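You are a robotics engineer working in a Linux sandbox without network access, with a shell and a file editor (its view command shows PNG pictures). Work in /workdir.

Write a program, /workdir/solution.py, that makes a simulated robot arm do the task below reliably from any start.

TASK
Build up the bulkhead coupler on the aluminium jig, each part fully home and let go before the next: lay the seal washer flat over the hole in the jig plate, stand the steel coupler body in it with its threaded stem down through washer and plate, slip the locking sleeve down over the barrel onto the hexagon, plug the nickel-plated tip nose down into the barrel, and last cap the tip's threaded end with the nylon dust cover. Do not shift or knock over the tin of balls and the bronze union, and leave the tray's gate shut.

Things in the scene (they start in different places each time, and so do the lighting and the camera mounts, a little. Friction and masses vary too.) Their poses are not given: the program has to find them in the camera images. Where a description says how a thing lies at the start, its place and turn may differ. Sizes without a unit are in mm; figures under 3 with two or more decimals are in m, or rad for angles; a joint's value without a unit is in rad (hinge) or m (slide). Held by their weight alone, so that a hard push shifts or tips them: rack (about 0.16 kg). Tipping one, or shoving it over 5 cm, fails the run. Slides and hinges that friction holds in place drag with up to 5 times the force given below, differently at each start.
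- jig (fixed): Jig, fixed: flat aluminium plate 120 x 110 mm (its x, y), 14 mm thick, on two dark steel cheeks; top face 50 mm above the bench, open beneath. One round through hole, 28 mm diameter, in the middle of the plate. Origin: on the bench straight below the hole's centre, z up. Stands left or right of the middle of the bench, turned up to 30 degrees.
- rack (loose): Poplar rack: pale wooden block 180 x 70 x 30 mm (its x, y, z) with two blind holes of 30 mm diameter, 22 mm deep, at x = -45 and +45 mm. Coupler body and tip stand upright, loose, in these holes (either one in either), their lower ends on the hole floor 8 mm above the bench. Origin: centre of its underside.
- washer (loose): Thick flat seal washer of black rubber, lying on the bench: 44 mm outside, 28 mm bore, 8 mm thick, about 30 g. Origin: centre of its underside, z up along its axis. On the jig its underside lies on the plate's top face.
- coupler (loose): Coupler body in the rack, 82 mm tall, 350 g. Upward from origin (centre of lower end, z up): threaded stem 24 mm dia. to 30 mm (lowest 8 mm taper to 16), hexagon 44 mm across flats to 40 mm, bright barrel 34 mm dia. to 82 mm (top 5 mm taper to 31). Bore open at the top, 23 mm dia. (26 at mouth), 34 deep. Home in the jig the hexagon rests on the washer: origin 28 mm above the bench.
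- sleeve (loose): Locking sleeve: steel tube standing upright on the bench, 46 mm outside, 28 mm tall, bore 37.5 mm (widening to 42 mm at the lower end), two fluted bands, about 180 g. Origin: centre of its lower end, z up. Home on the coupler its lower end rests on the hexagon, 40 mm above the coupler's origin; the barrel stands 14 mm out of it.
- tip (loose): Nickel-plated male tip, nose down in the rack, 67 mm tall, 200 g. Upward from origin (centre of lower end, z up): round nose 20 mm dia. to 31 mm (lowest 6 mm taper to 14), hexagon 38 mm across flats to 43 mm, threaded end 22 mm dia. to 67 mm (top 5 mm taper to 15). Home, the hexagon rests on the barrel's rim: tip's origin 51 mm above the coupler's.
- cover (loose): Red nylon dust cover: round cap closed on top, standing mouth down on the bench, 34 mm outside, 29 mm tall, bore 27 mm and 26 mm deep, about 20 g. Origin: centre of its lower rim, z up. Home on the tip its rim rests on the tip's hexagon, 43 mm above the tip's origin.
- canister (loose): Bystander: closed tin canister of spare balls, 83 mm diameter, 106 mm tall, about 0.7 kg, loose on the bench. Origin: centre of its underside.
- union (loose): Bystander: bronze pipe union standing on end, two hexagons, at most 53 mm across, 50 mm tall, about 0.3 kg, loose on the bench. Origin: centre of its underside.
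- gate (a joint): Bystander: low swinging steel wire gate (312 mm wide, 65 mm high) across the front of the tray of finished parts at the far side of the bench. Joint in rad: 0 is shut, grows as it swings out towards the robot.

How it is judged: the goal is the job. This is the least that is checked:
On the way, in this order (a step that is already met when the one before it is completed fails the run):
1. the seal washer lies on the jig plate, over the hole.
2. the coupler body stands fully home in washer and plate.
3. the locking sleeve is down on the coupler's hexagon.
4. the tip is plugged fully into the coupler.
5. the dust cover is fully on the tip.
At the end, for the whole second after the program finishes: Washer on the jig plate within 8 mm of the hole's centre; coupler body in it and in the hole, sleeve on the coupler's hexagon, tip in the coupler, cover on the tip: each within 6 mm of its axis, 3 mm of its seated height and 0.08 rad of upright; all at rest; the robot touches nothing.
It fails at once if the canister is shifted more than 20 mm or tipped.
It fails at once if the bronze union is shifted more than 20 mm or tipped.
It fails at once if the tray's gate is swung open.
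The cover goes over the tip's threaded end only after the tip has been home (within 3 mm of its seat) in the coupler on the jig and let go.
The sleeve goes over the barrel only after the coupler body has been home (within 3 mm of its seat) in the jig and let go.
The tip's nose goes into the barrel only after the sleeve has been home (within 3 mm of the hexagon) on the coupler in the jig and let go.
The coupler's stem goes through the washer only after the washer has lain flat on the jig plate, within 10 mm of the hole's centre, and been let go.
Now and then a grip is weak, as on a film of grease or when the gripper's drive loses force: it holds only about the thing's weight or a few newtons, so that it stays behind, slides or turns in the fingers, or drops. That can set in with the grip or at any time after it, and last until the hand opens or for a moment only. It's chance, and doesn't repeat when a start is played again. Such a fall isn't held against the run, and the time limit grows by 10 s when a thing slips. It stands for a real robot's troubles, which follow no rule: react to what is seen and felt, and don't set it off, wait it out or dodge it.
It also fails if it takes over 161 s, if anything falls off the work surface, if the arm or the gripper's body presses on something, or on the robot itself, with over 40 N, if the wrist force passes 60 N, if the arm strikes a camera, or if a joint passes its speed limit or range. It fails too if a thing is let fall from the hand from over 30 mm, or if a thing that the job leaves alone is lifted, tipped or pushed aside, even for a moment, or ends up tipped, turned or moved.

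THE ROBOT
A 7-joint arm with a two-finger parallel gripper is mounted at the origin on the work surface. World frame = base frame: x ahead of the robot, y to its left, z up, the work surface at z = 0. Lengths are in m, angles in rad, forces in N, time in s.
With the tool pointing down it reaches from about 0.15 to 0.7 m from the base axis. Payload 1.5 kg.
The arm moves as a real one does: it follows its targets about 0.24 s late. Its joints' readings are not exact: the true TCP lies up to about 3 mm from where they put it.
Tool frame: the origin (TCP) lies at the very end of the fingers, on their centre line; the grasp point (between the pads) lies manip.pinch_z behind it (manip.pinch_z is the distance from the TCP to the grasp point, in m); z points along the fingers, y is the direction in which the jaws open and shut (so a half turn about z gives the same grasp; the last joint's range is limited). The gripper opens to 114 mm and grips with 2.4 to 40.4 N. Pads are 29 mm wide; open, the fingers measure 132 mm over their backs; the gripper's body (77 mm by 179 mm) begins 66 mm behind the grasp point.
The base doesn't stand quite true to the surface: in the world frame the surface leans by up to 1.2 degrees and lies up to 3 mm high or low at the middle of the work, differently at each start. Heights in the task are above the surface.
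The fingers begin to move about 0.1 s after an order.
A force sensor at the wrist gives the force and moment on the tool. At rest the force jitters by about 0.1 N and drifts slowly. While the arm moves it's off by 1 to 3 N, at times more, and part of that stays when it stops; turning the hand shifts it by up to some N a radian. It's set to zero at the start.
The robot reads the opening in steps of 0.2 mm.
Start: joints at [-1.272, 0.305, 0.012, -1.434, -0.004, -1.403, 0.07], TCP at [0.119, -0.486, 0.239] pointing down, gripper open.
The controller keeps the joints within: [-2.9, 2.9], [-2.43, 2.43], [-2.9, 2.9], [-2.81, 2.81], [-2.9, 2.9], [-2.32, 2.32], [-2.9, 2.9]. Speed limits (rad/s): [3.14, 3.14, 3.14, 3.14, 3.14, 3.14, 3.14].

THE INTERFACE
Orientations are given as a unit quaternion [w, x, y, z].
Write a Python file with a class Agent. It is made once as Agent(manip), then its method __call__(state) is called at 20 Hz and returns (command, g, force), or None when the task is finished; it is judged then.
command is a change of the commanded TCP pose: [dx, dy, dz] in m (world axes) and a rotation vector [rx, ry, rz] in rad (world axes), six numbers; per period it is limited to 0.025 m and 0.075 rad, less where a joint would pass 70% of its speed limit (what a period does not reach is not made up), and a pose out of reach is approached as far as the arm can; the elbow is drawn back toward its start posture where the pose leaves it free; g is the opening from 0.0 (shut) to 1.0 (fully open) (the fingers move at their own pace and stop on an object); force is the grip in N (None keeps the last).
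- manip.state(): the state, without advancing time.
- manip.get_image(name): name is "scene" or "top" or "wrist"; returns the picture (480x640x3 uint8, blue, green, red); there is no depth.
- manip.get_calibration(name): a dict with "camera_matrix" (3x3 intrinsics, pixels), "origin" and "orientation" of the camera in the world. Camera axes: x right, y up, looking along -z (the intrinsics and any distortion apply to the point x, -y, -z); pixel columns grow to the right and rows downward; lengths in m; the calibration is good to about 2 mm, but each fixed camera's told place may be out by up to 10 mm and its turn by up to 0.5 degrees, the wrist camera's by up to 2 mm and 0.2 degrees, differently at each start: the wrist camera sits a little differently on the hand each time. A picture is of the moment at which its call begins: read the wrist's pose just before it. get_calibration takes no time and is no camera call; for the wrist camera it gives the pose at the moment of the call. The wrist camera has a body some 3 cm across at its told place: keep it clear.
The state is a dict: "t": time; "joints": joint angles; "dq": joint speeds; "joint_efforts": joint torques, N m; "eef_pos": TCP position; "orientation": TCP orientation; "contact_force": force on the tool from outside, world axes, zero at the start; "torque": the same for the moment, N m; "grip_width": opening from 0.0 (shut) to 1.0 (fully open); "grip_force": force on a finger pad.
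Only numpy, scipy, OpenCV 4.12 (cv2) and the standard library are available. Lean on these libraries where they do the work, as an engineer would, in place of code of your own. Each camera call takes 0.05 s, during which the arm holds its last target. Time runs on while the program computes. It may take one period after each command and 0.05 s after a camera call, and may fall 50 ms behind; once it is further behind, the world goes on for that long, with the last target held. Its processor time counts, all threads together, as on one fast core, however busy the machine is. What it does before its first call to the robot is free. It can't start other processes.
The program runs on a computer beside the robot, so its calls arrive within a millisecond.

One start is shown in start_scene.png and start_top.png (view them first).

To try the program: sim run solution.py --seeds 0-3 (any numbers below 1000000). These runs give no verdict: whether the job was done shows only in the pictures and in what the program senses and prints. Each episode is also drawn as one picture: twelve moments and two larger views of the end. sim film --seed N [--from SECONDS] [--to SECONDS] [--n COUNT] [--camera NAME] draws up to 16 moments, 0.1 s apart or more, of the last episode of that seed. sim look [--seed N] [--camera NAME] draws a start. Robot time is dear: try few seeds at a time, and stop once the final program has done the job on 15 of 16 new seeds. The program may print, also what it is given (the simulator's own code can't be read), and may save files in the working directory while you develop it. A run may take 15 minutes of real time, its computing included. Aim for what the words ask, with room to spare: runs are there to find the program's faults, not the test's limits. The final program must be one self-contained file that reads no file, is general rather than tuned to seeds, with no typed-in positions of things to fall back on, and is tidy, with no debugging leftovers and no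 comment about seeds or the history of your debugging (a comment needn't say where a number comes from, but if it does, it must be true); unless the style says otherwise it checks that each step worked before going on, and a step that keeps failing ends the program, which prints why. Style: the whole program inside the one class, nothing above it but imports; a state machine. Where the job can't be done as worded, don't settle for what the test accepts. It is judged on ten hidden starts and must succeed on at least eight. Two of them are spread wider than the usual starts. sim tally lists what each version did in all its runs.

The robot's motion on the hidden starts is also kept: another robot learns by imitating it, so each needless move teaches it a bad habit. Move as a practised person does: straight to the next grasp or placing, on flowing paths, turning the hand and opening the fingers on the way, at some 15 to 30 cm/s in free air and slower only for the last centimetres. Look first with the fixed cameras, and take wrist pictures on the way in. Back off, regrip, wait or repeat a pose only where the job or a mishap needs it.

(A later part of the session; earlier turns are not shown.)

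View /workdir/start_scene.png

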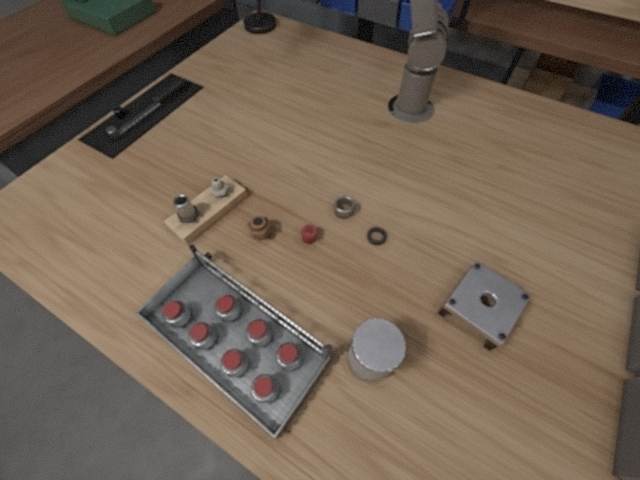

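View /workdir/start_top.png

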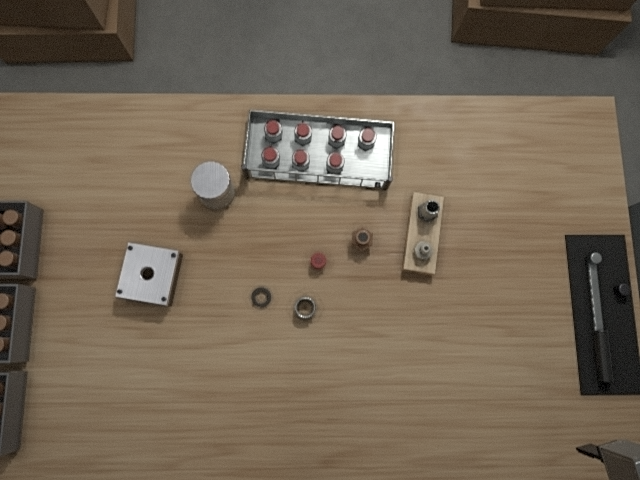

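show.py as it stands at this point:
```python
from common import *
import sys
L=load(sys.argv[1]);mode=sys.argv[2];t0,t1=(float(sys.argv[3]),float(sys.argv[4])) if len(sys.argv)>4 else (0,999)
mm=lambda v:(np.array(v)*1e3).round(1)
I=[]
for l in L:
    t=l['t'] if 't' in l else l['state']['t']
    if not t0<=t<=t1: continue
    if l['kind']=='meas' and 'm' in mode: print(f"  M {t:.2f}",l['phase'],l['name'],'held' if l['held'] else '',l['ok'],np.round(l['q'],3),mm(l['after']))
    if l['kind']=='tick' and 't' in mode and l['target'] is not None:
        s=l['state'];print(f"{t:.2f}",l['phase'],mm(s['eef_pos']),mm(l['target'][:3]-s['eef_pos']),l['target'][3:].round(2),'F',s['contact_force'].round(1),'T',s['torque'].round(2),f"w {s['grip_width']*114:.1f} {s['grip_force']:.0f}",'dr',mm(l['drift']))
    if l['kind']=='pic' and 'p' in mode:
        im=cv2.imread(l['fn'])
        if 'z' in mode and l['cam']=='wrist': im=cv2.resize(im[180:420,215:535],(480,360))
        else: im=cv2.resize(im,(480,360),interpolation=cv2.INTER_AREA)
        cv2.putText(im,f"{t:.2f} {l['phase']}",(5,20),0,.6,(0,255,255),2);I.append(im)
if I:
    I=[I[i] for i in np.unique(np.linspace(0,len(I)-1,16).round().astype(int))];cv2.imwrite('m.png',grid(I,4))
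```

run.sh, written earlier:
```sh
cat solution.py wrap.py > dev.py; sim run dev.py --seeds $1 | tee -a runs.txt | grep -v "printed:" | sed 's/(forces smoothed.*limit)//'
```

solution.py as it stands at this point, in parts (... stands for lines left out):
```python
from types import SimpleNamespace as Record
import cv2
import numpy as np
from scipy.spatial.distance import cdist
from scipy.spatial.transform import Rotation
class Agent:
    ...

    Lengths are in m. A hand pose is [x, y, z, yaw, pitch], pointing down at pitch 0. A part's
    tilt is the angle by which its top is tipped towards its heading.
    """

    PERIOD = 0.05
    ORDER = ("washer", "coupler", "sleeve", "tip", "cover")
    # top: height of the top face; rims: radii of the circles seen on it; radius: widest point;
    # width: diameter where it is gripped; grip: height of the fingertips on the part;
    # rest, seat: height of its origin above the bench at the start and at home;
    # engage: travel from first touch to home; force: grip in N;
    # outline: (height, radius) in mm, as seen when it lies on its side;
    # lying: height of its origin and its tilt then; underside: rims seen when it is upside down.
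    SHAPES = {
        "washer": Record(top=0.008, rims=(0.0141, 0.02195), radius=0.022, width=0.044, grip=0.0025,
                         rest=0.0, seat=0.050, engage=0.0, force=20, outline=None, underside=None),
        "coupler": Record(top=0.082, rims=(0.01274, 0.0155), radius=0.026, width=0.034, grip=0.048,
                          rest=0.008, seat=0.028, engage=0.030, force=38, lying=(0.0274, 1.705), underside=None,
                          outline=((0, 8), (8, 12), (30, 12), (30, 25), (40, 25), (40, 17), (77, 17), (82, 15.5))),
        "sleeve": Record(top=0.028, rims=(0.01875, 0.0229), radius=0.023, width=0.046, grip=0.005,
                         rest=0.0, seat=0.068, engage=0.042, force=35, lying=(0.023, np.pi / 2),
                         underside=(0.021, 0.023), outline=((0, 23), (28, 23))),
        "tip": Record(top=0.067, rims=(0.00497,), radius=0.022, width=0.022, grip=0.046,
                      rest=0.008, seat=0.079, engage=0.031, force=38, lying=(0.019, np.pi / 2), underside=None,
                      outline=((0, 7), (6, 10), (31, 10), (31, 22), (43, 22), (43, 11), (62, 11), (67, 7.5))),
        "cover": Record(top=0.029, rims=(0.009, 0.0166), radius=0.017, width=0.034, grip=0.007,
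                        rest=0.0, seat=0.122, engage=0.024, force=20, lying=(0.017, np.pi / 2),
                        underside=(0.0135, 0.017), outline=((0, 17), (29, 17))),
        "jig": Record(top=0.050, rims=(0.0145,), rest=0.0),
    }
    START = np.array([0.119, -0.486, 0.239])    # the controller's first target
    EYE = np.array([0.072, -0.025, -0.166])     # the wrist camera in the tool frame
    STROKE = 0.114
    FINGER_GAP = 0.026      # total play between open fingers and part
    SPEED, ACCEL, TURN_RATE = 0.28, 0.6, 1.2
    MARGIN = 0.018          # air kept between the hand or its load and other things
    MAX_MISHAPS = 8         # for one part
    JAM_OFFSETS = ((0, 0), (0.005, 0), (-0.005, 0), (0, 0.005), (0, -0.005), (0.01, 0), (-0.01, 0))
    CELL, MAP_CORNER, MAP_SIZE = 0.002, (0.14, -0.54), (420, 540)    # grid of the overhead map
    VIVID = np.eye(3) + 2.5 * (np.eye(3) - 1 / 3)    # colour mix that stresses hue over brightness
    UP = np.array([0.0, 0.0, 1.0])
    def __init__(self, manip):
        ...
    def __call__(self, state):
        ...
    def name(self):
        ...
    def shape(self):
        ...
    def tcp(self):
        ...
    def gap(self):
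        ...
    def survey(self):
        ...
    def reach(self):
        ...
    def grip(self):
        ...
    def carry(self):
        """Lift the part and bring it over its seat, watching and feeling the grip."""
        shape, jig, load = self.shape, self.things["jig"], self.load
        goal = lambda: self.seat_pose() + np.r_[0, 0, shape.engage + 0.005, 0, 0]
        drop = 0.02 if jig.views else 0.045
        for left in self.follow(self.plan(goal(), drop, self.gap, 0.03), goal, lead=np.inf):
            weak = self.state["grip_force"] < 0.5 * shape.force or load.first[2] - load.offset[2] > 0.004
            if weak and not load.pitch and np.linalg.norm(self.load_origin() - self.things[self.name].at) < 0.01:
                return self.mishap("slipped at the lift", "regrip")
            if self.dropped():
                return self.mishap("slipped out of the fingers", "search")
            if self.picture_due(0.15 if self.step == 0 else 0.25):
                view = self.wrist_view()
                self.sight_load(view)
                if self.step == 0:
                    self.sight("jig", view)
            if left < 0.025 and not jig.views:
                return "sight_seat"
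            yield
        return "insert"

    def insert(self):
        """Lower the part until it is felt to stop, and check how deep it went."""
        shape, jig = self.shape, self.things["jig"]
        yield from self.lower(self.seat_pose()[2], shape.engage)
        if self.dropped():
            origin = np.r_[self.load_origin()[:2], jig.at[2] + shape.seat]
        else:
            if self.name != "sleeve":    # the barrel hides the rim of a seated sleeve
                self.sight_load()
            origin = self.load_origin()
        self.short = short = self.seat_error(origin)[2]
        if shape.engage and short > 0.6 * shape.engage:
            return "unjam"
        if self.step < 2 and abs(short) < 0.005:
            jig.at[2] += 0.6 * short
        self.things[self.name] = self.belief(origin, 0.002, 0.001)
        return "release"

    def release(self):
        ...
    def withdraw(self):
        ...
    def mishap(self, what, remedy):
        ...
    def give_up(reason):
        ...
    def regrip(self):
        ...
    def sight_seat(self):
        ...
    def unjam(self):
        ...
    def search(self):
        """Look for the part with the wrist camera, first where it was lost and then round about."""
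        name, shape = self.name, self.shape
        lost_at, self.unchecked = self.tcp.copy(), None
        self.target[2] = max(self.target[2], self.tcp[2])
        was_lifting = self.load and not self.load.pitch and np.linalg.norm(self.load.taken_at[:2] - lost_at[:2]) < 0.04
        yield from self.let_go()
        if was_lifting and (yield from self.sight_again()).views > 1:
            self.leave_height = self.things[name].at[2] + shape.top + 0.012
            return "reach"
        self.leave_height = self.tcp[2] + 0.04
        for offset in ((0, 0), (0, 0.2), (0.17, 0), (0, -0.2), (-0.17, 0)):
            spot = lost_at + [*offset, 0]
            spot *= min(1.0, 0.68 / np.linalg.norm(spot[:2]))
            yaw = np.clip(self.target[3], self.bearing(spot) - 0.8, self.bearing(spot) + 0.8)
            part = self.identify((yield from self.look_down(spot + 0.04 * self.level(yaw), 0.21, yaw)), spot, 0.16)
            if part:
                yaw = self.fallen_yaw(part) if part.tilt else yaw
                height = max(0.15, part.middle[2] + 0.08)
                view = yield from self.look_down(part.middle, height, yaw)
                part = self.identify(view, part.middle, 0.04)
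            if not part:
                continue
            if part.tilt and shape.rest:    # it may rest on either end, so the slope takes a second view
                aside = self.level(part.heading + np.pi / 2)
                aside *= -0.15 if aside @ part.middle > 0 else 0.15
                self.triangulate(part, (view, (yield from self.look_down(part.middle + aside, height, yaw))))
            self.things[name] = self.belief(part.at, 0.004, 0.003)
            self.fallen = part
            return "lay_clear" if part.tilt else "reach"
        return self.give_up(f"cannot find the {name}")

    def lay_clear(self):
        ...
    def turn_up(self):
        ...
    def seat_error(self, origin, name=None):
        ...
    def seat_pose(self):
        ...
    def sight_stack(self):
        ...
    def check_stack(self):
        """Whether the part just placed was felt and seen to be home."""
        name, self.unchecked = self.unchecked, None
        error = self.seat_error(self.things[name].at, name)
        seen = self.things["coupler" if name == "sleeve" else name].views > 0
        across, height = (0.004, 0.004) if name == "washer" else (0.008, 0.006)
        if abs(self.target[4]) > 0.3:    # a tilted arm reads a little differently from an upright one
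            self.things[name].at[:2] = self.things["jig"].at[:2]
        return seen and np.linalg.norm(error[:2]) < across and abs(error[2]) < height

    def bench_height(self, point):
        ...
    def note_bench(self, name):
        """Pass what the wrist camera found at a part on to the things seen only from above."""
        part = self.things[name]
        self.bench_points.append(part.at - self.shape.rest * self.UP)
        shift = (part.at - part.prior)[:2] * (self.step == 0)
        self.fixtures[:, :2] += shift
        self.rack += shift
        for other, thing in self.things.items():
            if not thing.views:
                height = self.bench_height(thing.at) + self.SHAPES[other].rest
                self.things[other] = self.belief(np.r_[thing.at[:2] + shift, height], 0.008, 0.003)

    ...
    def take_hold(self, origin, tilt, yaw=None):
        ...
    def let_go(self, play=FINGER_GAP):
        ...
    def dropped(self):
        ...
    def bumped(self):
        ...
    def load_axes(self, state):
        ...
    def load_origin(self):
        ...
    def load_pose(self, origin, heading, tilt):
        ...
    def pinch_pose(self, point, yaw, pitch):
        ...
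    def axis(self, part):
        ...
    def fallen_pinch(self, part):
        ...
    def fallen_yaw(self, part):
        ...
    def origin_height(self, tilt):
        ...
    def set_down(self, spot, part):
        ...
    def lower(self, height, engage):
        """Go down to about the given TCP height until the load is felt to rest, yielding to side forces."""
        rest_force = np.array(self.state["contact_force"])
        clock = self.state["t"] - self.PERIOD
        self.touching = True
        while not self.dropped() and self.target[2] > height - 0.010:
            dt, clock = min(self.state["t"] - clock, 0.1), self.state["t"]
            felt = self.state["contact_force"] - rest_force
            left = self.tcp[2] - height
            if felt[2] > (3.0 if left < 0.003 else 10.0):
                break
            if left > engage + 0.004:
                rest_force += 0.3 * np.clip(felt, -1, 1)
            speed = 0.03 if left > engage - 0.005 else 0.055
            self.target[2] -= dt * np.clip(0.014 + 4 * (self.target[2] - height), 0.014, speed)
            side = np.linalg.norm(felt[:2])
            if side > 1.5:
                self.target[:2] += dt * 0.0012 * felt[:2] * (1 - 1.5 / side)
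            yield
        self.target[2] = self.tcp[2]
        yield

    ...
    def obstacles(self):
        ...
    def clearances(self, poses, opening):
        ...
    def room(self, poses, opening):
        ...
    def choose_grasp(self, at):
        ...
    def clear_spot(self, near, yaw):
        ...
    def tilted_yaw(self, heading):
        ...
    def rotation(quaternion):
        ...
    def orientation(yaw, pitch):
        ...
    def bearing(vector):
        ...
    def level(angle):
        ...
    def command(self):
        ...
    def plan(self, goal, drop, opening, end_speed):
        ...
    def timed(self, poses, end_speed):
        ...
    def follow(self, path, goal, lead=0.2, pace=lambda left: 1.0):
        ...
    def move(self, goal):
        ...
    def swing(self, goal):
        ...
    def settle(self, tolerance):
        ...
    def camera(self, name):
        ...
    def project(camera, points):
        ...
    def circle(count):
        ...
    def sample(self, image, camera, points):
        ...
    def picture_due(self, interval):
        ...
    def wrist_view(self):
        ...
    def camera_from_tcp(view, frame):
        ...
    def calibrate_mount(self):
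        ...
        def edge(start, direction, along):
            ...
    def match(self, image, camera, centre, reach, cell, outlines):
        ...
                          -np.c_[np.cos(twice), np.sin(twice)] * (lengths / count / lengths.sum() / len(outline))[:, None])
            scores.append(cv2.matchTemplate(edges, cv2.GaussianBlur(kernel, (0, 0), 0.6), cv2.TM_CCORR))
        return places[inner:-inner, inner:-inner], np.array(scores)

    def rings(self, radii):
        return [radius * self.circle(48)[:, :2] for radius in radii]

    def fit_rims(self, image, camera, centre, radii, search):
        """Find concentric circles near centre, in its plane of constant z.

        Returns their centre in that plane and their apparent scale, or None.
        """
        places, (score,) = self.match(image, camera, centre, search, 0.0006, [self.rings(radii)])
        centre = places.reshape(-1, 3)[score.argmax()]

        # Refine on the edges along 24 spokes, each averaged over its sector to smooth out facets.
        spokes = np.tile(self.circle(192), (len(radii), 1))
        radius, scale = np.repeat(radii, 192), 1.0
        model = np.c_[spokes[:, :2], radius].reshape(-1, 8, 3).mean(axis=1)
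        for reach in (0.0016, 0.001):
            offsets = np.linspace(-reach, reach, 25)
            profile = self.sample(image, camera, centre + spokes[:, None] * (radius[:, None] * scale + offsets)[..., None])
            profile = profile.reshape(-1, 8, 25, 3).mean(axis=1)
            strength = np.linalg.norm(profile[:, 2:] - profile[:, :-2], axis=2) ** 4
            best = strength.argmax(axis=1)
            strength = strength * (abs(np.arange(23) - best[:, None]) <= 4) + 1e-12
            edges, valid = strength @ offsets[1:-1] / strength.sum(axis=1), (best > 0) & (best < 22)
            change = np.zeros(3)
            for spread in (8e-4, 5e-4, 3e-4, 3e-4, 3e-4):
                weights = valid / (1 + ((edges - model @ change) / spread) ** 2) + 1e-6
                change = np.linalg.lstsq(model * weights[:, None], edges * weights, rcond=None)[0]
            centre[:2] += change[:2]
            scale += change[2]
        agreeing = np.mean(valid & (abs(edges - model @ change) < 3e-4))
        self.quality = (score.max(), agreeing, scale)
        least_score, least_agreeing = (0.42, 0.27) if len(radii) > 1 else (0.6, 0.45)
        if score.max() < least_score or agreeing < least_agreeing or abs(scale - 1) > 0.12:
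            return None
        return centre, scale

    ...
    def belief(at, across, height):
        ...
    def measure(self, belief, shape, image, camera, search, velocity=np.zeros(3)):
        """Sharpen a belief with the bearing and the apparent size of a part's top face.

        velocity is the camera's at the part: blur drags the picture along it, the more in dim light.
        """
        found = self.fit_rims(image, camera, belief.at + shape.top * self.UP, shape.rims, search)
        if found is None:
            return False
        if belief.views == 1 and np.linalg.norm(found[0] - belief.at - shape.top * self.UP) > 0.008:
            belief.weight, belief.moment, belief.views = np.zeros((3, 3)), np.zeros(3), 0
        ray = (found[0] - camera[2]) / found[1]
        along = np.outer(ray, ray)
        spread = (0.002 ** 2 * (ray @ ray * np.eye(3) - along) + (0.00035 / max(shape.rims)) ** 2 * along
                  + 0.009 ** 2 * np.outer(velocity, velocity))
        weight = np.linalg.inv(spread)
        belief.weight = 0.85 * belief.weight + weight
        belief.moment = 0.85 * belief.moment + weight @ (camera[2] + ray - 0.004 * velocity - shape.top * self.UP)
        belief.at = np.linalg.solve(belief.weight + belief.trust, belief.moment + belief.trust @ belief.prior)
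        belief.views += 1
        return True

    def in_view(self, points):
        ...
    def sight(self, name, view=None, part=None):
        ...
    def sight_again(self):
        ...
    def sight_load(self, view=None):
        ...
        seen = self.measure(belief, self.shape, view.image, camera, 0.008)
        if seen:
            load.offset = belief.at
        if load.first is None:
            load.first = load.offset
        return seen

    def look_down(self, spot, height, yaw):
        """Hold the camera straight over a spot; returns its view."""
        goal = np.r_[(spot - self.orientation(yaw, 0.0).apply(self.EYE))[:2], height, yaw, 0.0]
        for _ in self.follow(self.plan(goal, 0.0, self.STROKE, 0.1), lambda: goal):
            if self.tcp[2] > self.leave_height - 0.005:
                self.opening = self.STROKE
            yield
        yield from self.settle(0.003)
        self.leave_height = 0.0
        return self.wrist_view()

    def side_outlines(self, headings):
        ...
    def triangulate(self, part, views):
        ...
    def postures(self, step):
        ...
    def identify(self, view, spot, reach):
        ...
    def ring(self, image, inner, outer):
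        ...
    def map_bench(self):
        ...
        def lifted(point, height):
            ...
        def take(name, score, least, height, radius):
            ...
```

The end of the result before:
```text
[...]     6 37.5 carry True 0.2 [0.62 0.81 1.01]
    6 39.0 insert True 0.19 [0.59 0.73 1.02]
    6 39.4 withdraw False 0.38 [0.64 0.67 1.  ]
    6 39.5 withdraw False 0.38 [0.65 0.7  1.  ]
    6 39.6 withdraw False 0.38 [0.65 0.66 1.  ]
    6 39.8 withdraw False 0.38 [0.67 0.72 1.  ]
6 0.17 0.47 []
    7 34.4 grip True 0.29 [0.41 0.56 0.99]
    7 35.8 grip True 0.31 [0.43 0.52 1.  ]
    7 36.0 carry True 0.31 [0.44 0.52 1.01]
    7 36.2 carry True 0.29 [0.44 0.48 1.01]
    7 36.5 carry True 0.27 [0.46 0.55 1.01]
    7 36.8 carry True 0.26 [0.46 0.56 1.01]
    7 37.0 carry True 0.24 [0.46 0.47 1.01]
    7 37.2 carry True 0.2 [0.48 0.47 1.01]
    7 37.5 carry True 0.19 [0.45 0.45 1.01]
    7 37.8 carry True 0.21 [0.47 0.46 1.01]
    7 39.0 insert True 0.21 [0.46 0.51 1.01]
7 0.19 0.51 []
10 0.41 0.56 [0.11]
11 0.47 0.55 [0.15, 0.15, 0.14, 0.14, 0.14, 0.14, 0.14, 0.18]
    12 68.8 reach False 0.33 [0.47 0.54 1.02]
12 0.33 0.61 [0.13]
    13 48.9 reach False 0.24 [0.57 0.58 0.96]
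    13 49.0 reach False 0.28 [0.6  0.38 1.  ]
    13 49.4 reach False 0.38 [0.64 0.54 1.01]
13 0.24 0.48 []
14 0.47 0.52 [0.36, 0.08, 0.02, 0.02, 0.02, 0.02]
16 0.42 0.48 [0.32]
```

```bash
cd /workdir && python3 - <<'E'
s=open('solution.py').read()
def rep(a,b):
    global s
    assert s.count(a)==1,(s.count(a),a)
    s=s.replace(a,b)
i=s.index('    # top: height of the top face;'); j=s.index('    START = ')
s=s[:i]+'''    # top: height of the top face; rims: radii of the circles seen on it;
    # least: edge score, and share of edge points on the rims, that a sighting must have;
    # radius: widest point; width: diameter where it is gripped; force: grip in N;
    # grip: height of the fingertips on the part; engage: travel from first touch to home;
    # rest, seat: height of its origin above the bench at the start and at home;
    # underside: rims seen when it is upside down; lying: height of its origin and its tilt on its side;
    # outline: (height, radius) in mm, as seen then.
    SHAPES = {
        "washer": Record(top=0.008, rims=(0.0141, 0.02195), least=(0.42, 0.27), radius=0.022, width=0.044,
                         force=20, grip=0.0025, engage=0.0, rest=0.0, seat=0.050, underside=None, outline=None),
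        "coupler": Record(top=0.082, rims=(0.01274, 0.0155), least=(0.39, 0.27), radius=0.026, width=0.034,
                          force=38, grip=0.048, engage=0.030, rest=0.008, seat=0.028,
                          underside=None, lying=(0.0274, 1.705),
                          outline=((0, 8), (8, 12), (30, 12), (30, 25), (40, 25), (40, 17), (77, 17), (82, 15.5))),
        "sleeve": Record(top=0.028, rims=(0.01875, 0.0229), least=(0.43, 0.22), radius=0.023, width=0.046,
                         force=35, grip=0.005, engage=0.042, rest=0.0, seat=0.068,
                         underside=(0.021, 0.023), lying=(0.023, np.pi / 2), outline=((0, 23), (28, 23))),
        "tip": Record(top=0.067, rims=(0.00497,), least=(0.6, 0.45), radius=0.022, width=0.022,
                      force=38, grip=0.046, engage=0.031, rest=0.008, seat=0.079,
                      underside=None, lying=(0.019, np.pi / 2),
                      outline=((0, 7), (6, 10), (31, 10), (31, 22), (43, 22), (43, 11), (62, 11), (67, 7.5))),
        "cover": Record(top=0.029, rims=(0.009, 0.0166), least=(0.33, 0.27), radius=0.017, width=0.034,
                        force=20, grip=0.007, engage=0.024, rest=0.0, seat=0.122,
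                        underside=(0.0135, 0.017), lying=(0.017, np.pi / 2), outline=((0, 17), (29, 17))),
        "jig": Record(top=0.050, rims=(0.0145,), least=(0.55, 0.38), rest=0.0),
    }
'''+s[j:]
rep('''    def fit_rims(self, image, camera, centre, radii, search):
        """Find concentric circles near centre, in its plane of constant z.

        Returns their centre in that plane and their apparent scale, or None.
        """
''','''    def fit_rims(self, image, camera, centre, shape, search):
        """Find a shape's rims near centre, in its plane of constant z.

        Returns their centre in that plane and their apparent scale, or None.
        """
        radii = shape.rims
''')
rep('''        least_score, least_agreeing = (0.42, 0.27) if len(radii) > 1 else (0.6, 0.45)
        if score.max() < least_score or agreeing < least_agreeing or abs(scale - 1) > 0.12:
            return None
''','''        if score.max() < shape.least[0] or agreeing < shape.least[1] or abs(scale - 1) > 0.12:
            return None
        if shape is self.SHAPES["cover"]:    # only its colour tells it safely from the bare tip
            blue, green, red = self.sample(image, camera, centre + 0.013 * spokes[None]).mean(axis=(0, 1))
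            if red - green < 0.1 * (blue + green + red):
                return None
''')
rep("belief.at + shape.top * self.UP, shape.rims, search)","belief.at + shape.top * self.UP, shape, search)")
# jig height from the washer
rep('''        if self.step < 2 and abs(short) < 0.005:
            jig.at[2] += 0.6 * short
        self.things[self.name] = self.belief(origin, 0.002, 0.001)
''','''        if self.name == "coupler" and abs(short) < 0.005:
            jig.at[2] += 0.6 * short
        self.things[self.name] = self.belief(origin, 0.002, 0.005 if self.dropped() else 0.001)
''')
rep('''        across, height = (0.004, 0.004) if name == "washer" else (0.008, 0.006)
        if abs(self.target[4]) > 0.3:    # a tilted arm reads a little differently from an upright one
            self.things[name].at[:2] = self.things["jig"].at[:2]
        return seen and np.linalg.norm(error[:2]) < across and abs(error[2]) < height
''','''        across, height = (0.004, 0.014) if name == "washer" else (0.008, 0.006)
        home = seen and np.linalg.norm(error[:2]) < across and abs(error[2]) < height
        if home and name == "washer":    # it gives the plate's height far better than pictures of the hole do
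            self.things["jig"].at[2] += error[2]
        if home and abs(self.target[4]) > 0.3:    # a tilted arm reads a little differently from an upright one
            self.things[name].at[:2] = self.things["jig"].at[:2]
        return home
''')
rep("np.r_[0, 0, shape.engage + 0.005, 0, 0]","np.r_[0, 0, max(shape.engage + 0.005, 0.009), 0, 0]")
rep("self.target[2] > height - 0.010:","self.target[2] > height - 0.013:")
rep("self.belief(np.r_[thing.at[:2] + shift, height], 0.008, 0.003)","self.belief(np.r_[thing.at[:2] + shift, height], 0.008, 0.004)")
rep('''        for offset in ((0, 0), (0, 0.2), (0.17, 0), (0, -0.2), (-0.17, 0)):
            spot = lost_at + [*offset, 0]
            spot *= min(1.0, 0.68 / np.linalg.norm(spot[:2]))
''','''        for spot in self.search_tour(lost_at * [1, 1, 0]):
''')
rep('''    def look_down(self, spot, height, yaw):''','''    def search_tour(self, first):
        """The first spot, then spots all over the bench within reach, the near ones first."""
        spots = [radius * self.level(angle) for radius, count in ((0.3, 3), (0.48, 5), (0.66, 6))
                 for angle in np.linspace(-0.8, 0.8, count)]
        tour = [first]
        while spots:
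            tour.append(spots.pop(cdist(spots, [first, tour[-1]]).sum(axis=1).argmin()))
        return tour

    def look_down(self, spot, height, yaw):''')
open('solution.py','w').write(s)
E
sh run.sh 15; sh run.sh 1; sh run.sh 8-9; sh run.sh 17-20
```

```text
seed 15: ran (43.6 s, 0.25 s of it while the program computed)
  peaks : {'wrist_N': 12.69, 'joint_speed': 0.35}
    LOG 29731_c1bc
    all five parts are home
     survey0@0.0 reach0@0.4 grip0@4.0 carry0@4.6 insert0@7.0 release0@7.6(6.3) reach1@7.9 grip1@11.7 carry1@12.2 insert1@15.7 release1@16.9(2.0) reach2@17.2 grip2@19.9 carry2@20.6 WEAK@21.9 insert2@22.7 release2@24.4(-0.6) reach3@24.6 grip3@28.4 carry3@29.0 insert3@32.4 release3@33.9(-1.4) reach4@34.2 grip4@36.7 carry4@37.4 insert4@39.5 release4@40.9(-1.8) withdraw4@41.1 finished4@42.3
seed 15 drawn, picture: /workdir/pics/film_54_15.png
1 run
seed 1: ran (45.86 s, 0.26 s of it while the program computed)
  peaks : {'wrist_N': 7.23, 'joint_speed': 0.26}
    LOG 29851_1ebb
    all five parts are home
     survey0@0.0 reach0@0.4 grip0@4.0 carry0@4.6 insert0@6.8 release0@7.5(-0.0) reach1@7.8 grip1@11.8 carry1@12.4 insert1@16.1 release1@17.5(0.3) reach2@17.8 grip2@20.8 carry2@21.4 insert2@23.9 release2@25.8(-5.0) reach3@26.0 grip3@30.0 carry3@30.6 WEAK@31.3 insert3@34.1 release3@35.6(-1.2) reach4@35.9 grip4@38.8 carry4@39.4 insert4@41.8 release4@43.2(-1.5) withdraw4@43.5 finished4@44.6
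seed 1 drawn, picture: /workdir/pics/film_55_1.png
1 run
seed 8: ran (44.5 s, 0.25 s of it while the program computed)
  peaks : {'wrist_N': 10.36, 'joint_speed': 0.28}
    LOG 29951_cc2f
    36.8 s: the cover slipped at the lift
    all five parts are home
     survey0@0.0 reach0@0.4 grip0@4.2 carry0@4.8 insert0@6.8 release0@7.4(1.8) reach1@7.7 grip1@11.2 carry1@11.8 insert1@14.8 release1@16.2(-0.1) reach2@16.6 grip2@19.2 carry2@19.8 insert2@21.9 release2@23.5(-0.4) reach3@23.8 grip3@27.4 carry3@28.1 insert3@31.2 release3@32.6(-0.0) reach4@33.0 grip4@36.0 carry4@36.6 WEAK@36.7 regrip4@36.8 grip4@37.5 carry4@38.0 insert4@40.5 release4@41.8(0.1) withdraw4@42.1 finished4@43.2
seed 9: ran (47.03 s, 0.28 s of it while the program computed)
  peaks : {'wrist_N': 6.67, 'joint_speed': 0.24}
    LOG 29952_dfc1
    30.3 s: the tip slipped out of the fingers
    all five parts are home
     survey0@0.0 reach0@0.4 grip0@4.2 carry0@4.8 insert0@7.9 release0@8.6(1.1) reach1@8.9 grip1@12.4 carry1@13.0 insert1@16.1 release1@17.5(0.2) reach2@17.8 grip2@20.7 carry2@21.3 insert2@23.7 release2@25.4(-0.9) reach3@25.7 grip3@29.1 carry3@29.8 WEAK@29.9 search3@30.3 reach3@31.1 grip3@32.2 carry3@32.8 insert3@35.8 release3@37.3(-0.8) reach4@37.6 grip4@40.2 carry4@40.8 insert4@43.0 release4@44.3(-0.9) withdraw4@44.6 finished4@45.7
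seed 8 drawn, picture: /workdir/pics/film_57_8.png
seed 9 drawn, picture: /workdir/pics/film_57_9.png
2 run
seed 17: ran (44.59 s, 0.29 s of it while the program computed)
  peaks : {'wrist_N': 8.34, 'joint_speed': 0.24}
    LOG 30109_79e7
    all five parts are home
     survey0@0.0 reach0@0.4 grip0@4.2 carry0@4.8 insert0@7.3 release0@8.0(1.4) reach1@8.3 grip1@12.0 carry1@12.6 insert1@16.0 release1@17.4(1.5) reach2@17.7 grip2@20.7 carry2@21.3 insert2@23.7 release2@25.4(-1.0) reach3@25.6 grip3@29.5 carry3@30.1 insert3@33.6 release3@34.9(0.3) reach4@35.2 grip4@37.8 carry4@38.4 insert4@40.6 release4@41.8(-0.3) withdraw4@42.1 finished4@43.3
seed 18: ran (42.52 s, 0.27 s of it while the program computed)
  peaks : {'wrist_N': 7.44, 'joint_speed': 0.31}
    LOG 30109_34c1
    11.9 s: the coupler slipped at the lift
    all five parts are home
     survey0@0.0 reach0@0.4 grip0@4.0 carry0@4.6 insert0@6.7 release0@7.3(1.4) reach1@7.6 grip1@11.2 carry1@11.8 regrip1@11.9 grip1@12.7 carry1@13.1 insert1@16.3 release1@17.7(0.1) reach2@18.0 grip2@20.5 carry2@21.1 insert2@23.0 release2@24.6(0.4) reach3@24.9 grip3@28.3 carry3@28.9 insert3@31.9 release3@33.3(0.4) reach4@33.6 grip4@35.9 carry4@36.5 insert4@38.4 release4@39.8(-1.9) withdraw4@40.1 finished4@41.2
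seed 19: ran (43.18 s, 0.33 s of it while the program computed)
  peaks : {'wrist_N': 11.2, 'joint_speed': 0.34}
    LOG 30109_25e7
    all five parts are home
     survey0@0.0 reach0@0.5 grip0@4.2 carry0@4.8 insert0@7.1 release0@7.7(1.5) reach1@8.0 grip1@11.6 carry1@12.2 insert1@15.3 release1@16.8(-1.0) reach2@17.1 grip2@19.8 carry2@20.4 insert2@22.6 release2@24.2(0.4) reach3@24.4 grip3@27.9 carry3@28.5 insert3@31.5 release3@32.9(-0.2) reach4@33.2 grip4@35.7 carry4@36.3 WEAK@37.2 insert4@38.5 release4@40.4(1.1) withdraw4@40.7 finished4@41.9
seed 20: ran (46.08 s, 0.28 s of it while the program computed)
  peaks : {'wrist_N': 6.4, 'joint_speed': 0.27}
    LOG 30109_8a6e
    all five parts are home
     survey0@0.0 reach0@0.4 grip0@3.7 carry0@4.3 insert0@6.6 release0@7.3(0.8) reach1@7.6 grip1@11.4 carry1@12.0 insert1@15.5 release1@16.9(0.6) reach2@17.2 grip2@20.5 carry2@21.1 insert2@23.8 release2@25.6(-2.4) reach3@25.8 grip3@29.8 carry3@30.4 insert3@34.0 release3@35.5(-0.9) reach4@35.8 grip4@38.5 carry4@39.1 insert4@41.4 release4@43.3(-3.0) withdraw4@43.6 finished4@44.8
seed 17 drawn, picture: /workdir/pics/film_61_17.png
seed 18 drawn, picture: /workdir/pics/film_61_18.png
seed 19 drawn, picture: /workdir/pics/film_61_19.png
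seed 20 drawn, picture: /workdir/pics/film_61_20.png
4 run
```

```bash
cd /workdir && python3 show.py 1 mt 25.0 25.9 | cut -c1-150; python3 show.py 1 m 16 25; echo; python3 show.py 18 mt 11.5 12.1| cut -c1-150; python3 show.py 18 m 10 14; echo; python3 show.py 9 mt 29.7 31.2| cut -c1-150; python3 show.py 19 m 36 41;python3 show.py 20 mt 42.4 43.5| cut -c1-150
```

```text
25.01 insert [ 564.2 -295.5   89.9] [  0.   -0.1 -10.8] [-0.42  0.  ] F [ 1.   1.  -2.1] T [0.09 0.07 0.02] w 44.5 35 dr [ 0.   0.5 -0.5]
25.06 insert [ 564.2 -295.5   87.6] [ 0.  -0.1 -9.3] [-0.42  0.  ] F [ 0.3  1.5 -2.1] T [0.08 0.08 0.03] w 44.5 35 dr [ 0.   0.5 -0.5]
25.11 insert [ 564.3 -295.5   85.5] [ 0.  -0.  -7.9] [-0.42  0.  ] F [ 0.9  1.4 -1.6] T [0.08 0.07 0.02] w 44.5 35 dr [ 0.   0.5 -0.5]
25.16 insert [ 564.3 -295.5   83.7] [-0.  -0.  -6.8] [-0.42  0.  ] F [ 0.9  1.6 -1.9] T [0.09 0.06 0.03] w 44.5 35 dr [ 0.   0.5 -0.5]
25.21 insert [ 564.4 -295.5   82.1] [-0.1 -0.  -5.9] [-0.42  0.  ] F [ 0.4  1.5 -1.7] T [0.08 0.06 0.02] w 44.5 35 dr [ 0.   0.5 -0.5]
25.26 insert [ 564.4 -295.5   80.8] [-0.1  0.  -5.3] [-0.42  0.  ] F [ 0.5  1.6 -1.9] T [0.09 0.07 0.02] w 44.5 35 dr [ 0.   0.5 -0.5]
25.31 insert [ 564.4 -295.6   79.7] [-0.1  0.  -4.9] [-0.42  0.  ] F [ 0.6  1.4 -1.8] T [0.08 0.06 0.02] w 44.5 35 dr [ 0.   0.5 -0.5]
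25.36 insert [ 564.4 -295.6   78.7] [-0.2  0.  -4.7] [-0.42  0.  ] F [ 0.4  1.7 -2.3] T [0.09 0.06 0.02] w 44.5 35 dr [ 0.   0.5 -0.5]
25.41 insert [ 564.5 -295.6   77.9] [-0.2  0.  -4.5] [-0.42  0.  ] F [ 0.5  1.4 -1.9] T [0.08 0.07 0.01] w 44.5 35 dr [ 0.   0.5 -0.5]
25.46 insert [ 564.5 -295.6   77. ] [-0.2  0.1 -4.4] [-0.42  0.  ] F [ 0.3  1.4 -2. ] T [0.09 0.07 0.  ] w 44.5 35 dr [ 0.   0.5 -0.5]
25.51 insert [ 564.5 -295.6   76.2] [-0.2  0.1 -4.2] [-0.42  0.  ] F [ 0.5  1.7 -2.5] T [0.08 0.07 0.  ] w 44.5 35 dr [ 0.   0.5 -0.5]
25.56 insert [ 564.5 -295.6   75.5] [-0.2  0.  -4.2] [-0.42  0.  ] F [ 0.5  1.4 -2.3] T [0.08 0.08 0.02] w 44.5 35 dr [ 0.   0.5 -0.5]
25.61 insert [ 564.5 -295.6   74.8] [-0.2  0.1 -4.2] [-0.42  0.  ] F [ 0.6  1.6 -2. ] T [0.08 0.07 0.01] w 44.5 35 dr [ 0.   0.5 -0.5]
25.66 insert [ 564.5 -295.6   74. ] [-0.2  0.1 -4.1] [-0.42  0.  ] F [ 0.5  1.4 -2.1] T [0.08 0.07 0.02] w 44.5 35 dr [ 0.   0.5 -0.5]
25.71 insert [ 564.5 -295.6   73.4] [-0.2  0.1  0. ] [-0.42  0.  ] F [0.8 1.8 1.8] T [0.16 0.05 0.01] w 44.5 35 dr [ 0.   0.5 -0.5]
25.76 release [ 564.6 -295.7   73.4] [-0.4  0.1  0. ] [-0.42  0.  ] F [0.2 2.  1.8] T [0.18 0.16 0.02] w 44.5 35 dr [ 0.   0.5 -0.5]
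25.81 release [ 564.6 -295.7   73.4] [-0.4  0.1  0. ] [-0.42  0.  ] F [-0.2  2.4  2.7] T [0.23 0.25 0.02] w 44.5 35 dr [ 0.   0.5 -0.5]
25.86 release [ 564.6 -295.7   73.4] [-0.4  0.1  0. ] [-0.42  0.  ] F [-0.3  2.5  2.8] T [0.24 0.27 0.02] w 44.5 35 dr [ 0.   0.5 -0.5]
  M 17.46 insert coupler held True [0.608 0.771 1.019] [  0.    0.8 -47.8]
  M 17.76 reach coupler  True [0.72  0.896 1.012] [ 563.4 -294.4   31.6]
  M 17.91 reach coupler  True [0.7   0.812 1.011] [ 563.4 -294.4   31.7]
  M 18.06 reach coupler  True [0.694 0.771 1.01 ] [ 563.5 -294.4   31.8]
  M 18.21 reach coupler  True [0.671 0.708 1.009] [ 563.5 -294.4   31.8]
  M 18.36 reach coupler  True [0.66  0.688 1.008] [ 563.5 -294.4   31.8]
  M 19.86 reach sleeve  True [0.724 0.396 1.002] [424.8  34.6   2.8]
  M 20.06 reach sleeve  True [0.758 0.375 0.995] [424.   35.2   2.4]
  M 20.26 reach sleeve  True [0.754 0.375 0.994] [423.7  35.3   2.1]
  M 20.46 reach sleeve  True [0.731 0.292 0.999] [423.9  35.4   2. ]
  M 21.41 grip sleeve held True [0.693 0.292 0.998] [ 0.1 -0.2 -5.1]
  M 21.66 carry sleeve held True [0.643 0.271 1.007] [-0.1 -0.3 -5.4]
  M 21.91 carry sleeve held True [0.665 0.333 1.011] [-0.  -0.3 -5.3]
  M 22.16 carry sleeve held True [0.682 0.354 1.011] [-0.1 -0.2 -5.3]
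  M 22.41 carry sleeve held True [0.691 0.438 1.008] [-0.1 -0.3 -5.4]
  M 22.66 carry sleeve held True [0.703 0.312 1.011] [-0.1 -0.3 -5.2]
  M 22.91 carry sleeve held True [0.708 0.312 0.991] [-0.8  0.6 -6.7]
  M 23.16 carry sleeve held True [0.601 0.354 1.001] [-0.9  0.7 -6.6]
  M 23.41 carry sleeve held True [0.496 0.333 0.996] [-1.   0.7 -6.9]
  M 23.66 carry sleeve held True [0.449 0.354 0.995] [-1.2  0.7 -7. ]

11.52 grip [632.4 335.8  61.2] [-0.1 -0.3 -0.4] [-0.49  0.  ] F [-0.2 -0.6  0.1] T [0.02 0.   0.  ] w 53.0 0 dr [ 0.1  0.4 -0.3]
11.57 grip [632.4 335.8  61.1] [-0.1 -0.2 -0.3] [-0.49  0.  ] F [-0.2 -0.5  0.1] T [0.02 0.   0.01] w 47.8 0 dr [ 0.1  0.4 -0.3]
11.62 grip [632.4 335.8  61. ] [-0.1 -0.2 -0.2] [-0.49  0.  ] F [-0.3 -0.6  0.2] T [ 0.01 -0.    0.01] w 42.3 0 dr [ 0.1  0.4 -0.3]
11.67 grip [632.4 335.7  60.9] [-0.1 -0.1 -0.1] [-0.49  0.  ] F [-0.3 -0.6  0.3] T [ 0.01 -0.   -0.01] w 36.7 0 dr [ 0.1  0.4 -0.3]
11.72 grip [632.4 335.8  60.8] [-0.1 -0.2 -0. ] [-0.49  0.  ] F [-0.  -0.5  0.3] T [ 0.04 -0.01  0.  ] w 33.2 38 dr [ 0.2  0.4 -0.3]
  M 11.77 grip coupler held True [0.722 0.812 1.016] [ -0.4  -0.1 -47.8]
11.77 carry [632.4 335.8  60.8] [-0.1 -0.2  2.1] [-0.49  0.  ] F [-0.1 -0.6  0.6] T [ 0.03 -0.01 -0.01] w 33.2 38 dr [ 0.2  0.4 -0.3]
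11.87 carry [632.4 335.7  60.8] [-0.1 -0.2  9.8] [-0.49  0.  ] F [-0.3 -0.5  0.9] T [ 0.06 -0.04 -0.01] w 33.2 38 dr [ 0.2  0.4 -0.3]
11.92 regrip [632.4 336.   60.8] [-0.2 -0.4  0. ] [-0.49  0.  ] F [ 0.2  0.  -0.2] T [ 0.12 -0.1  -0.  ] w 33.5 17 dr [ 0.2  0.4 -0.3]
11.97 regrip [632.1 336.   60.7] [ 0.2 -0.4  0. ] [-0.49  0.  ] F [-0.  -0.1  0.2] T [ 0.14 -0.09 -0.02] w 33.5 14 dr [ 0.2  0.4 -0.3]
12.02 regrip [631.2 335.7  60.7] [ 1.1 -0.1  0.1] [-0.49  0.  ] F [ 0.2 -0.   0.1] T [ 0.12 -0.07  0.01] w 33.0 13 dr [ 0.1  0.4 -0.3]
12.07 regrip [630.4 334.9  60.7] [1.9 0.6 0.1] [-0.49  0.  ] F [-0.3 -1.   0.2] T [-0.01  0.02 -0.1 ] w 35.5 0 dr [ 0.   0.4 -0.5]
  M 10.22 reach coupler  True [0.786 0.812 0.999] [632.3 336.6  11.7]
  M 10.42 reach coupler  True [0.811 0.812 1.008] [632.3 335.8  12.4]
  M 10.62 reach coupler  True [0.808 0.812 1.005] [632.3 335.6  12.8]
  M 11.77 grip coupler held True [0.722 0.812 1.016] [ -0.4  -0.1 -47.8]
  M 12.22 regrip coupler  True [0.768 0.75  1.017] [631.2 333.7  12.9]
  M 12.32 regrip coupler  True [0.787 0.792 1.014] [631.4 333.8  12.9]
  M 12.42 regrip coupler  True [0.783 0.812 1.015] [631.6 333.9  13. ]
  M 12.52 regrip coupler  True [0.763 0.75  1.016] [631.7 334.   13. ]
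  M 13.12 grip coupler held True [0.742 0.812 1.016] [ -0.7  -0.1 -46.9]
  M 13.37 carry coupler held True [0.671 0.771 1.029] [ -0.5   0.  -46.4]
  M 13.62 carry coupler held True [0.688 0.812 1.027] [ -0.4   0.  -46.4]
  M 13.87 carry coupler held True [0.68  0.729 1.027] [ -0.5   0.1 -46.4]

29.73 grip [559.8 147.2  54.8] [ 0.3 -0.1 -0.2] [-0.3  0. ] F [-0.4  0.4  0.2] T [ 0.02 -0.06 -0.01] w 20.8 38 dr [ 0.2  0.2 -0.5]
  M 29.77 grip tip held True [0.864 1.    1.009] [ -0.    0.7 -46.1]
29.77 carry [559.9 147.2  54.8] [ 0.2 -0.1  1.9] [-0.3  0. ] F [0.  0.5 0.7] T [-0.   -0.06  0.01] w 20.8 38 dr [ 0.2  0.2 -0.5]
29.88 carry [559.9 147.2  54.8] [ 0.2 -0.1  9.7] [-0.3  0. ] F [-0.   0.4  1. ] T [ 0.01 -0.06  0.  ] w 20.8 38 dr [ 0.2  0.2 -0.5]
29.93 carry [559.7 146.9  54.8] [ 0.4  0.1 15.9] [-0.3  0. ] F [-0.2  0.3  0.8] T [-0.02 -0.07  0.01] w 21.0 21 dr [ 0.2  0.2 -0.4]
29.98 carry [559.7 146.9  54.7] [ 0.4  0.1 23.7] [-0.3  0. ] F [0.3 0.3 0.5] T [-0.03 -0.08  0.  ] w 21.2 19 dr [ 0.2  0.2 -0.5]
  M 30.02 carry tip held True [0.841 0.958 1.029] [  0.1   0.6 -46. ]
30.02 carry [559.5 146.9  54.8] [ 0.6  0.1 32.9] [-0.3  0. ] F [ 0.3  0.4 -0.8] T [-0.05 -0.1   0.  ] w 21.2 19 dr [ 0.2  0.2 -0.5]
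30.12 carry [556.7 146.8  58.4] [ 3.4 -0.2 46. ] [-0.3  0. ] F [-0.3  1.1 -2.5] T [ 0.04 -0.03  0.01] w 21.0 19 dr [ 0.1  0.1 -0.5]
30.18 carry [556.1 146.7  63. ] [ 4.1 -2.  47.3] [-0.3  0. ] F [ 0.9  1.1 -1.7] T [ 0.01 -0.03 -0.  ] w 20.8 19 dr [ 0.1  0.1 -0.6]
30.23 carry [556.8 146.9  68.7] [ 3.5 -6.4 46.1] [-0.3  0. ] F [1.2 2.  3.9] T [ 0.02 -0.03 -0.  ] w 19.2 15 dr [ 0.1  0.1 -0.6]
30.27 search [558.6 147.   77.7] [  1.8 -13.   40.9] [-0.3  0. ] F [1.7 0.6 0.1] T [ 0.04 -0.06  0.01] w 8.2 0 dr [ 0.1  0.1 -0.6]
30.32 search [560.6 147.4  86.1] [ -0.2 -13.4  32.5] [-0.3  0. ] F [ 2.2  0.7 -0.8] T [-0.01 -0.06 -0.  ] w 2.8 0 dr [ 0.1  0.1 -0.6]
30.38 search [561.2 147.3  93.8] [ -0.8 -13.3  24.8] [-0.3  0. ] F [ 1.9 -0.5 -1. ] T [ 0.  -0.1 -0. ] w 1.0 0 dr [ 0.1  0.2 -0.6]
30.43 search [560.3 146.8 100.4] [  0.1 -12.8  18.2] [-0.3  0. ] F [ 0.6 -0.8  0.7] T [ 0.02 -0.05  0.01] w 3.5 0 dr [ 0.1  0.2 -0.6]
30.48 search [559.7 145.5 105.8] [  0.7 -11.5  12.9] [-0.3  0. ] F [-0.3  1.3  0.3] T [ 0.1  -0.03 -0.01] w 8.0 0 dr [ 0.1  0.2 -0.6]
30.52 search [560.  142.2 109.8] [ 0.4 -8.2  8.8] [-0.3  0. ] F [-0.4  0.3  0.4] T [ 0.01 -0.05 -0.  ] w 13.2 0 dr [ 0.1  0.2 -0.7]
30.57 search [560.  139.1 112.6] [ 0.3 -5.2  6. ] [-0.3  0. ] F [0.1 0.2 0.1] T [-0.   -0.06 -0.01] w 18.7 0 dr [ 0.1  0.2 -0.7]
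30.62 search [560.1 136.2 114.5] [ 0.3 -2.2  4.1] [-0.3  0. ] F [ 1.1  0.7 -0. ] T [-0.01 -0.06 -0.  ] w 24.3 0 dr [ 0.1  0.2 -0.7]
30.68 search [560.1 133.4 115.8] [0.2 0.6 2.8] [-0.3  0. ] F [ 0.6 -0.5 -0.3] T [-0.09 -0.08 -0.01] w 30.0 0 dr [ 0.1  0.2 -0.7]
30.73 search [559.9 133.2 116.6] [0.5 0.8 2. ] [-0.3  0. ] F [ 0.1  0.5 -0.1] T [-0.02 -0.05 -0.02] w 35.5 0 dr [ 0.   0.2 -0.7]
  M 30.77 search tip  True [0.9   1.    1.014] [559.9 146.4   8.7]
30.77 search [560.1 133.7 117.2] [0.3 0.3 1.5] [-0.3  0. ] F [ 0.3  1.  -0. ] T [ 0.04 -0.06 -0.  ] w 41.2 0 dr [ 0.   0.2 -0.8]
  M 30.88 search tip  True [0.894 0.958 1.017] [559.8 146.4   8.7]
30.88 search [560.2 133.9 117.9] [0.1 0.1 0.7] [-0.3  0. ] F [0.2 0.6 0. ] T [ 0.02 -0.06 -0.01] w 47.2 0 dr [ 0.   0.2 -0.8]
  M 30.98 search tip  True [0.886 1.    1.016] [559.6 146.5   8.7]
30.98 search [560.5 133.5 118.4] [-0.1  0.5  0.3] [-0.3  0. ] F [ 0.2  0.8 -0.1] T [ 0.02 -0.05 -0.01] w 47.8 0 dr [ 0.   0.1 -0.8]
  M 31.07 search tip  True [0.898 1.    1.02 ] [559.6 146.5   8.7]
31.07 reach [560.6 133.2 118.6] [-0.4  2.8 -0.5] [-0.3  0. ] F [ 0.2  0.9 -0. ] T [ 0.   -0.06  0.  ] w 48.0 0 dr [ 0.   0.1 -0.8]
31.18 reach [560.8 132.9 118.8] [-1.  10.1 -2.7] [-0.3  0. ] F [-0.   0.7 -0.2] T [ 0.   -0.06 -0.  ] w 48.0 0 dr [ 0.1  0.1 -0.8]
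  M 36.33 grip cover held True [0.649 0.604 0.99 ] [-0.5  0.6 -7.4]
  M 36.58 carry cover held True [0.611 0.625 1.004] [-0.7  0.5 -7.9]
  M 36.83 carry cover held True [0.619 0.604 1.009] [-0.7  0.6 -7.7]
  M 37.08 carry cover held True [0.629 0.625 1.005] [-0.7  0.6 -7.9]
  M 37.33 carry cover held True [0.68  0.583 1.012] [-0.5  0.6 -8. ]
  M 37.58 carry cover held True [0.689 0.542 1.007] [-0.6  0.5 -8.7]
  M 37.83 carry cover held True [0.699 0.583 0.997] [-0.9  0.5 -9.1]
  M 38.08 carry cover held True [0.689 0.562 1.009] [-0.6  0.6 -9.1]
  M 38.33 carry cover held True [0.69  0.542 1.007] [-0.7  0.6 -9. ]
  M 40.38 insert cover held True [0.547 0.604 1.08 ] [-0.9  0.3  1.3]
  M 40.67 withdraw cover  True [0.759 0.521 1.013] [ 377.8 -193.7  120.3]
  M 40.83 withdraw cover  True [0.799 0.479 0.99 ] [ 375.1 -194.6  121.1]
  M 40.98 withdraw cover  True [0.809 0.542 0.995] [ 373.6 -195.4  121.3]
42.42 insert [ 565.  -295.9  142.1] [-0.2 -0.  -6.1] [0. 0.] F [-0.4 -0.9  0.1] T [ 0.   -0.01 -0.01] w 33.0 20 dr [ 0.   0.4 -0.6]
42.48 insert [ 565.  -296.   140.8] [-0.2  0.  -5.5] [0. 0.] F [-0.9 -1.2 -0.5] T [-0.   -0.02 -0.01] w 33.0 20 dr [ 0.   0.4 -0.6]
42.52 insert [ 565.1 -296.   139.6] [-0.2 -0.  -5. ] [0. 0.] F [-1.  -0.9 -0.1] T [ 0.03 -0.01 -0.01] w 33.0 20 dr [ 0.   0.4 -0.6]
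42.58 insert [ 565.1 -296.   138.6] [-0.2  0.  -4.7] [0. 0.] F [-1.1 -0.9  0.1] T [-0.   -0.01 -0.01] w 33.0 20 dr [ 0.   0.4 -0.6]
42.62 insert [ 565.1 -296.   137.8] [-0.2  0.  -4.6] [0. 0.] F [-0.9 -1.1  0.1] T [-0.   -0.02 -0.04] w 33.0 20 dr [ 0.   0.4 -0.6]
42.67 insert [ 565.1 -296.   136.9] [-0.2  0.  -4.4] [0. 0.] F [-1.1 -1.2 -0. ] T [ 0.03 -0.02 -0.02] w 33.0 20 dr [ 0.   0.4 -0.6]
42.73 insert [ 565.1 -296.   136.1] [-0.2  0.  -4.3] [0. 0.] F [-1.2 -0.8  0.1] T [ 0.   -0.02 -0.02] w 33.0 20 dr [ 0.   0.4 -0.6]
42.77 insert [ 565.1 -296.   135.4] [-0.2  0.  -4.3] [0. 0.] F [-0.5 -1.1 -0.4] T [ 0.01 -0.02 -0.02] w 33.0 20 dr [ 0.   0.4 -0.6]
42.83 insert [ 565.  -296.   134.8] [-0.1  0.  -4.4] [0. 0.] F [-0.9 -1.2  1.4] T [ 0.02  0.   -0.01] w 33.0 20 dr [ 0.   0.4 -0.6]
42.88 insert [ 565.  -296.   134.6] [-0.1  0.  -4.9] [0. 0.] F [-0.8 -0.8  2.4] T [ 0.03 -0.01 -0.01] w 33.0 20 dr [ 0.   0.4 -0.6]
42.92 insert [ 565.1 -296.   134.1] [-0.2  0.  -5.1] [0. 0.] F [-0.8 -0.9  1.9] T [ 0.01  0.01 -0.01] w 33.0 20 dr [ 0.   0.4 -0.6]
42.98 insert [ 565.1 -296.   133.4] [-0.2  0.  -5.1] [0. 0.] F [-0.9 -0.9  2.1] T [ 0.02  0.   -0.  ] w 33.0 20 dr [ 0.   0.4 -0.6]
43.02 insert [ 565.1 -296.   132.6] [-0.2  0.1 -5. ] [0. 0.] F [-0.5 -1.3  2. ] T [ 0.02 -0.01 -0.01] w 33.0 20 dr [ 0.   0.4 -0.6]
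43.08 insert [ 565.2 -296.   131.7] [-0.3  0.1 -4.8] [0. 0.] F [-0.8 -1.3  2.4] T [ 0.02  0.   -0.  ] w 33.0 20 dr [ 0.   0.4 -0.6]
43.12 insert [ 565.2 -296.1  130.9] [-0.3  0.1 -4.7] [0. 0.] F [-0.8 -1.5  2.3] T [ 0.01 -0.   -0.01] w 33.0 20 dr [ 0.   0.4 -0.6]
43.17 insert [ 565.2 -296.   130. ] [-0.3  0.1 -4.6] [0. 0.] F [-0.9 -1.1  2.1] T [ 0.   -0.02 -0.02] w 33.0 20 dr [ 0.   0.4 -0.6]
43.23 insert [ 565.2 -296.1  129.2] [-0.3  0.1 -4.4] [0. 0.] F [-0.8 -1.2  1.8] T [ 0.01 -0.01 -0.01] w 33.0 20 dr [ 0.   0.4 -0.6]
43.27 insert [ 565.3 -296.1  128.4] [-0.4  0.1  0. ] [0. 0.] F [-1.6 -1.   2. ] T [ 0.01 -0.   -0.01] w 33.0 20 dr [ 0.   0.4 -0.6]
  M 43.33 insert cover held True [0.568 0.5   1.039] [-1.  -0.4 -2.1]
43.33 release [ 565.3 -296.1  127.7] [-0.4  0.1  0.8] [0. 0.] F [-1.6 -1.2  2.6] T [-0.01  0.01 -0.02] w 33.0 20 dr [ 0.   0.4 -0.6]
43.42 release [ 565.3 -296.3  127.6] [-0.4  0.3  0.9] [0. 0.] F [-1.3 -0.9  3.8] T [ 0.    0.01 -0.03] w 33.0 21 dr [ 0.   0.4 -0.6]
43.48 release [ 565.3 -296.3  127.6] [-0.5  0.3  0.9] [0. 0.] F [-1.2 -1.   4. ] T [-0.02  0.01 -0.01] w 33.0 21 dr [ 0.   0.4 -0.6]
```

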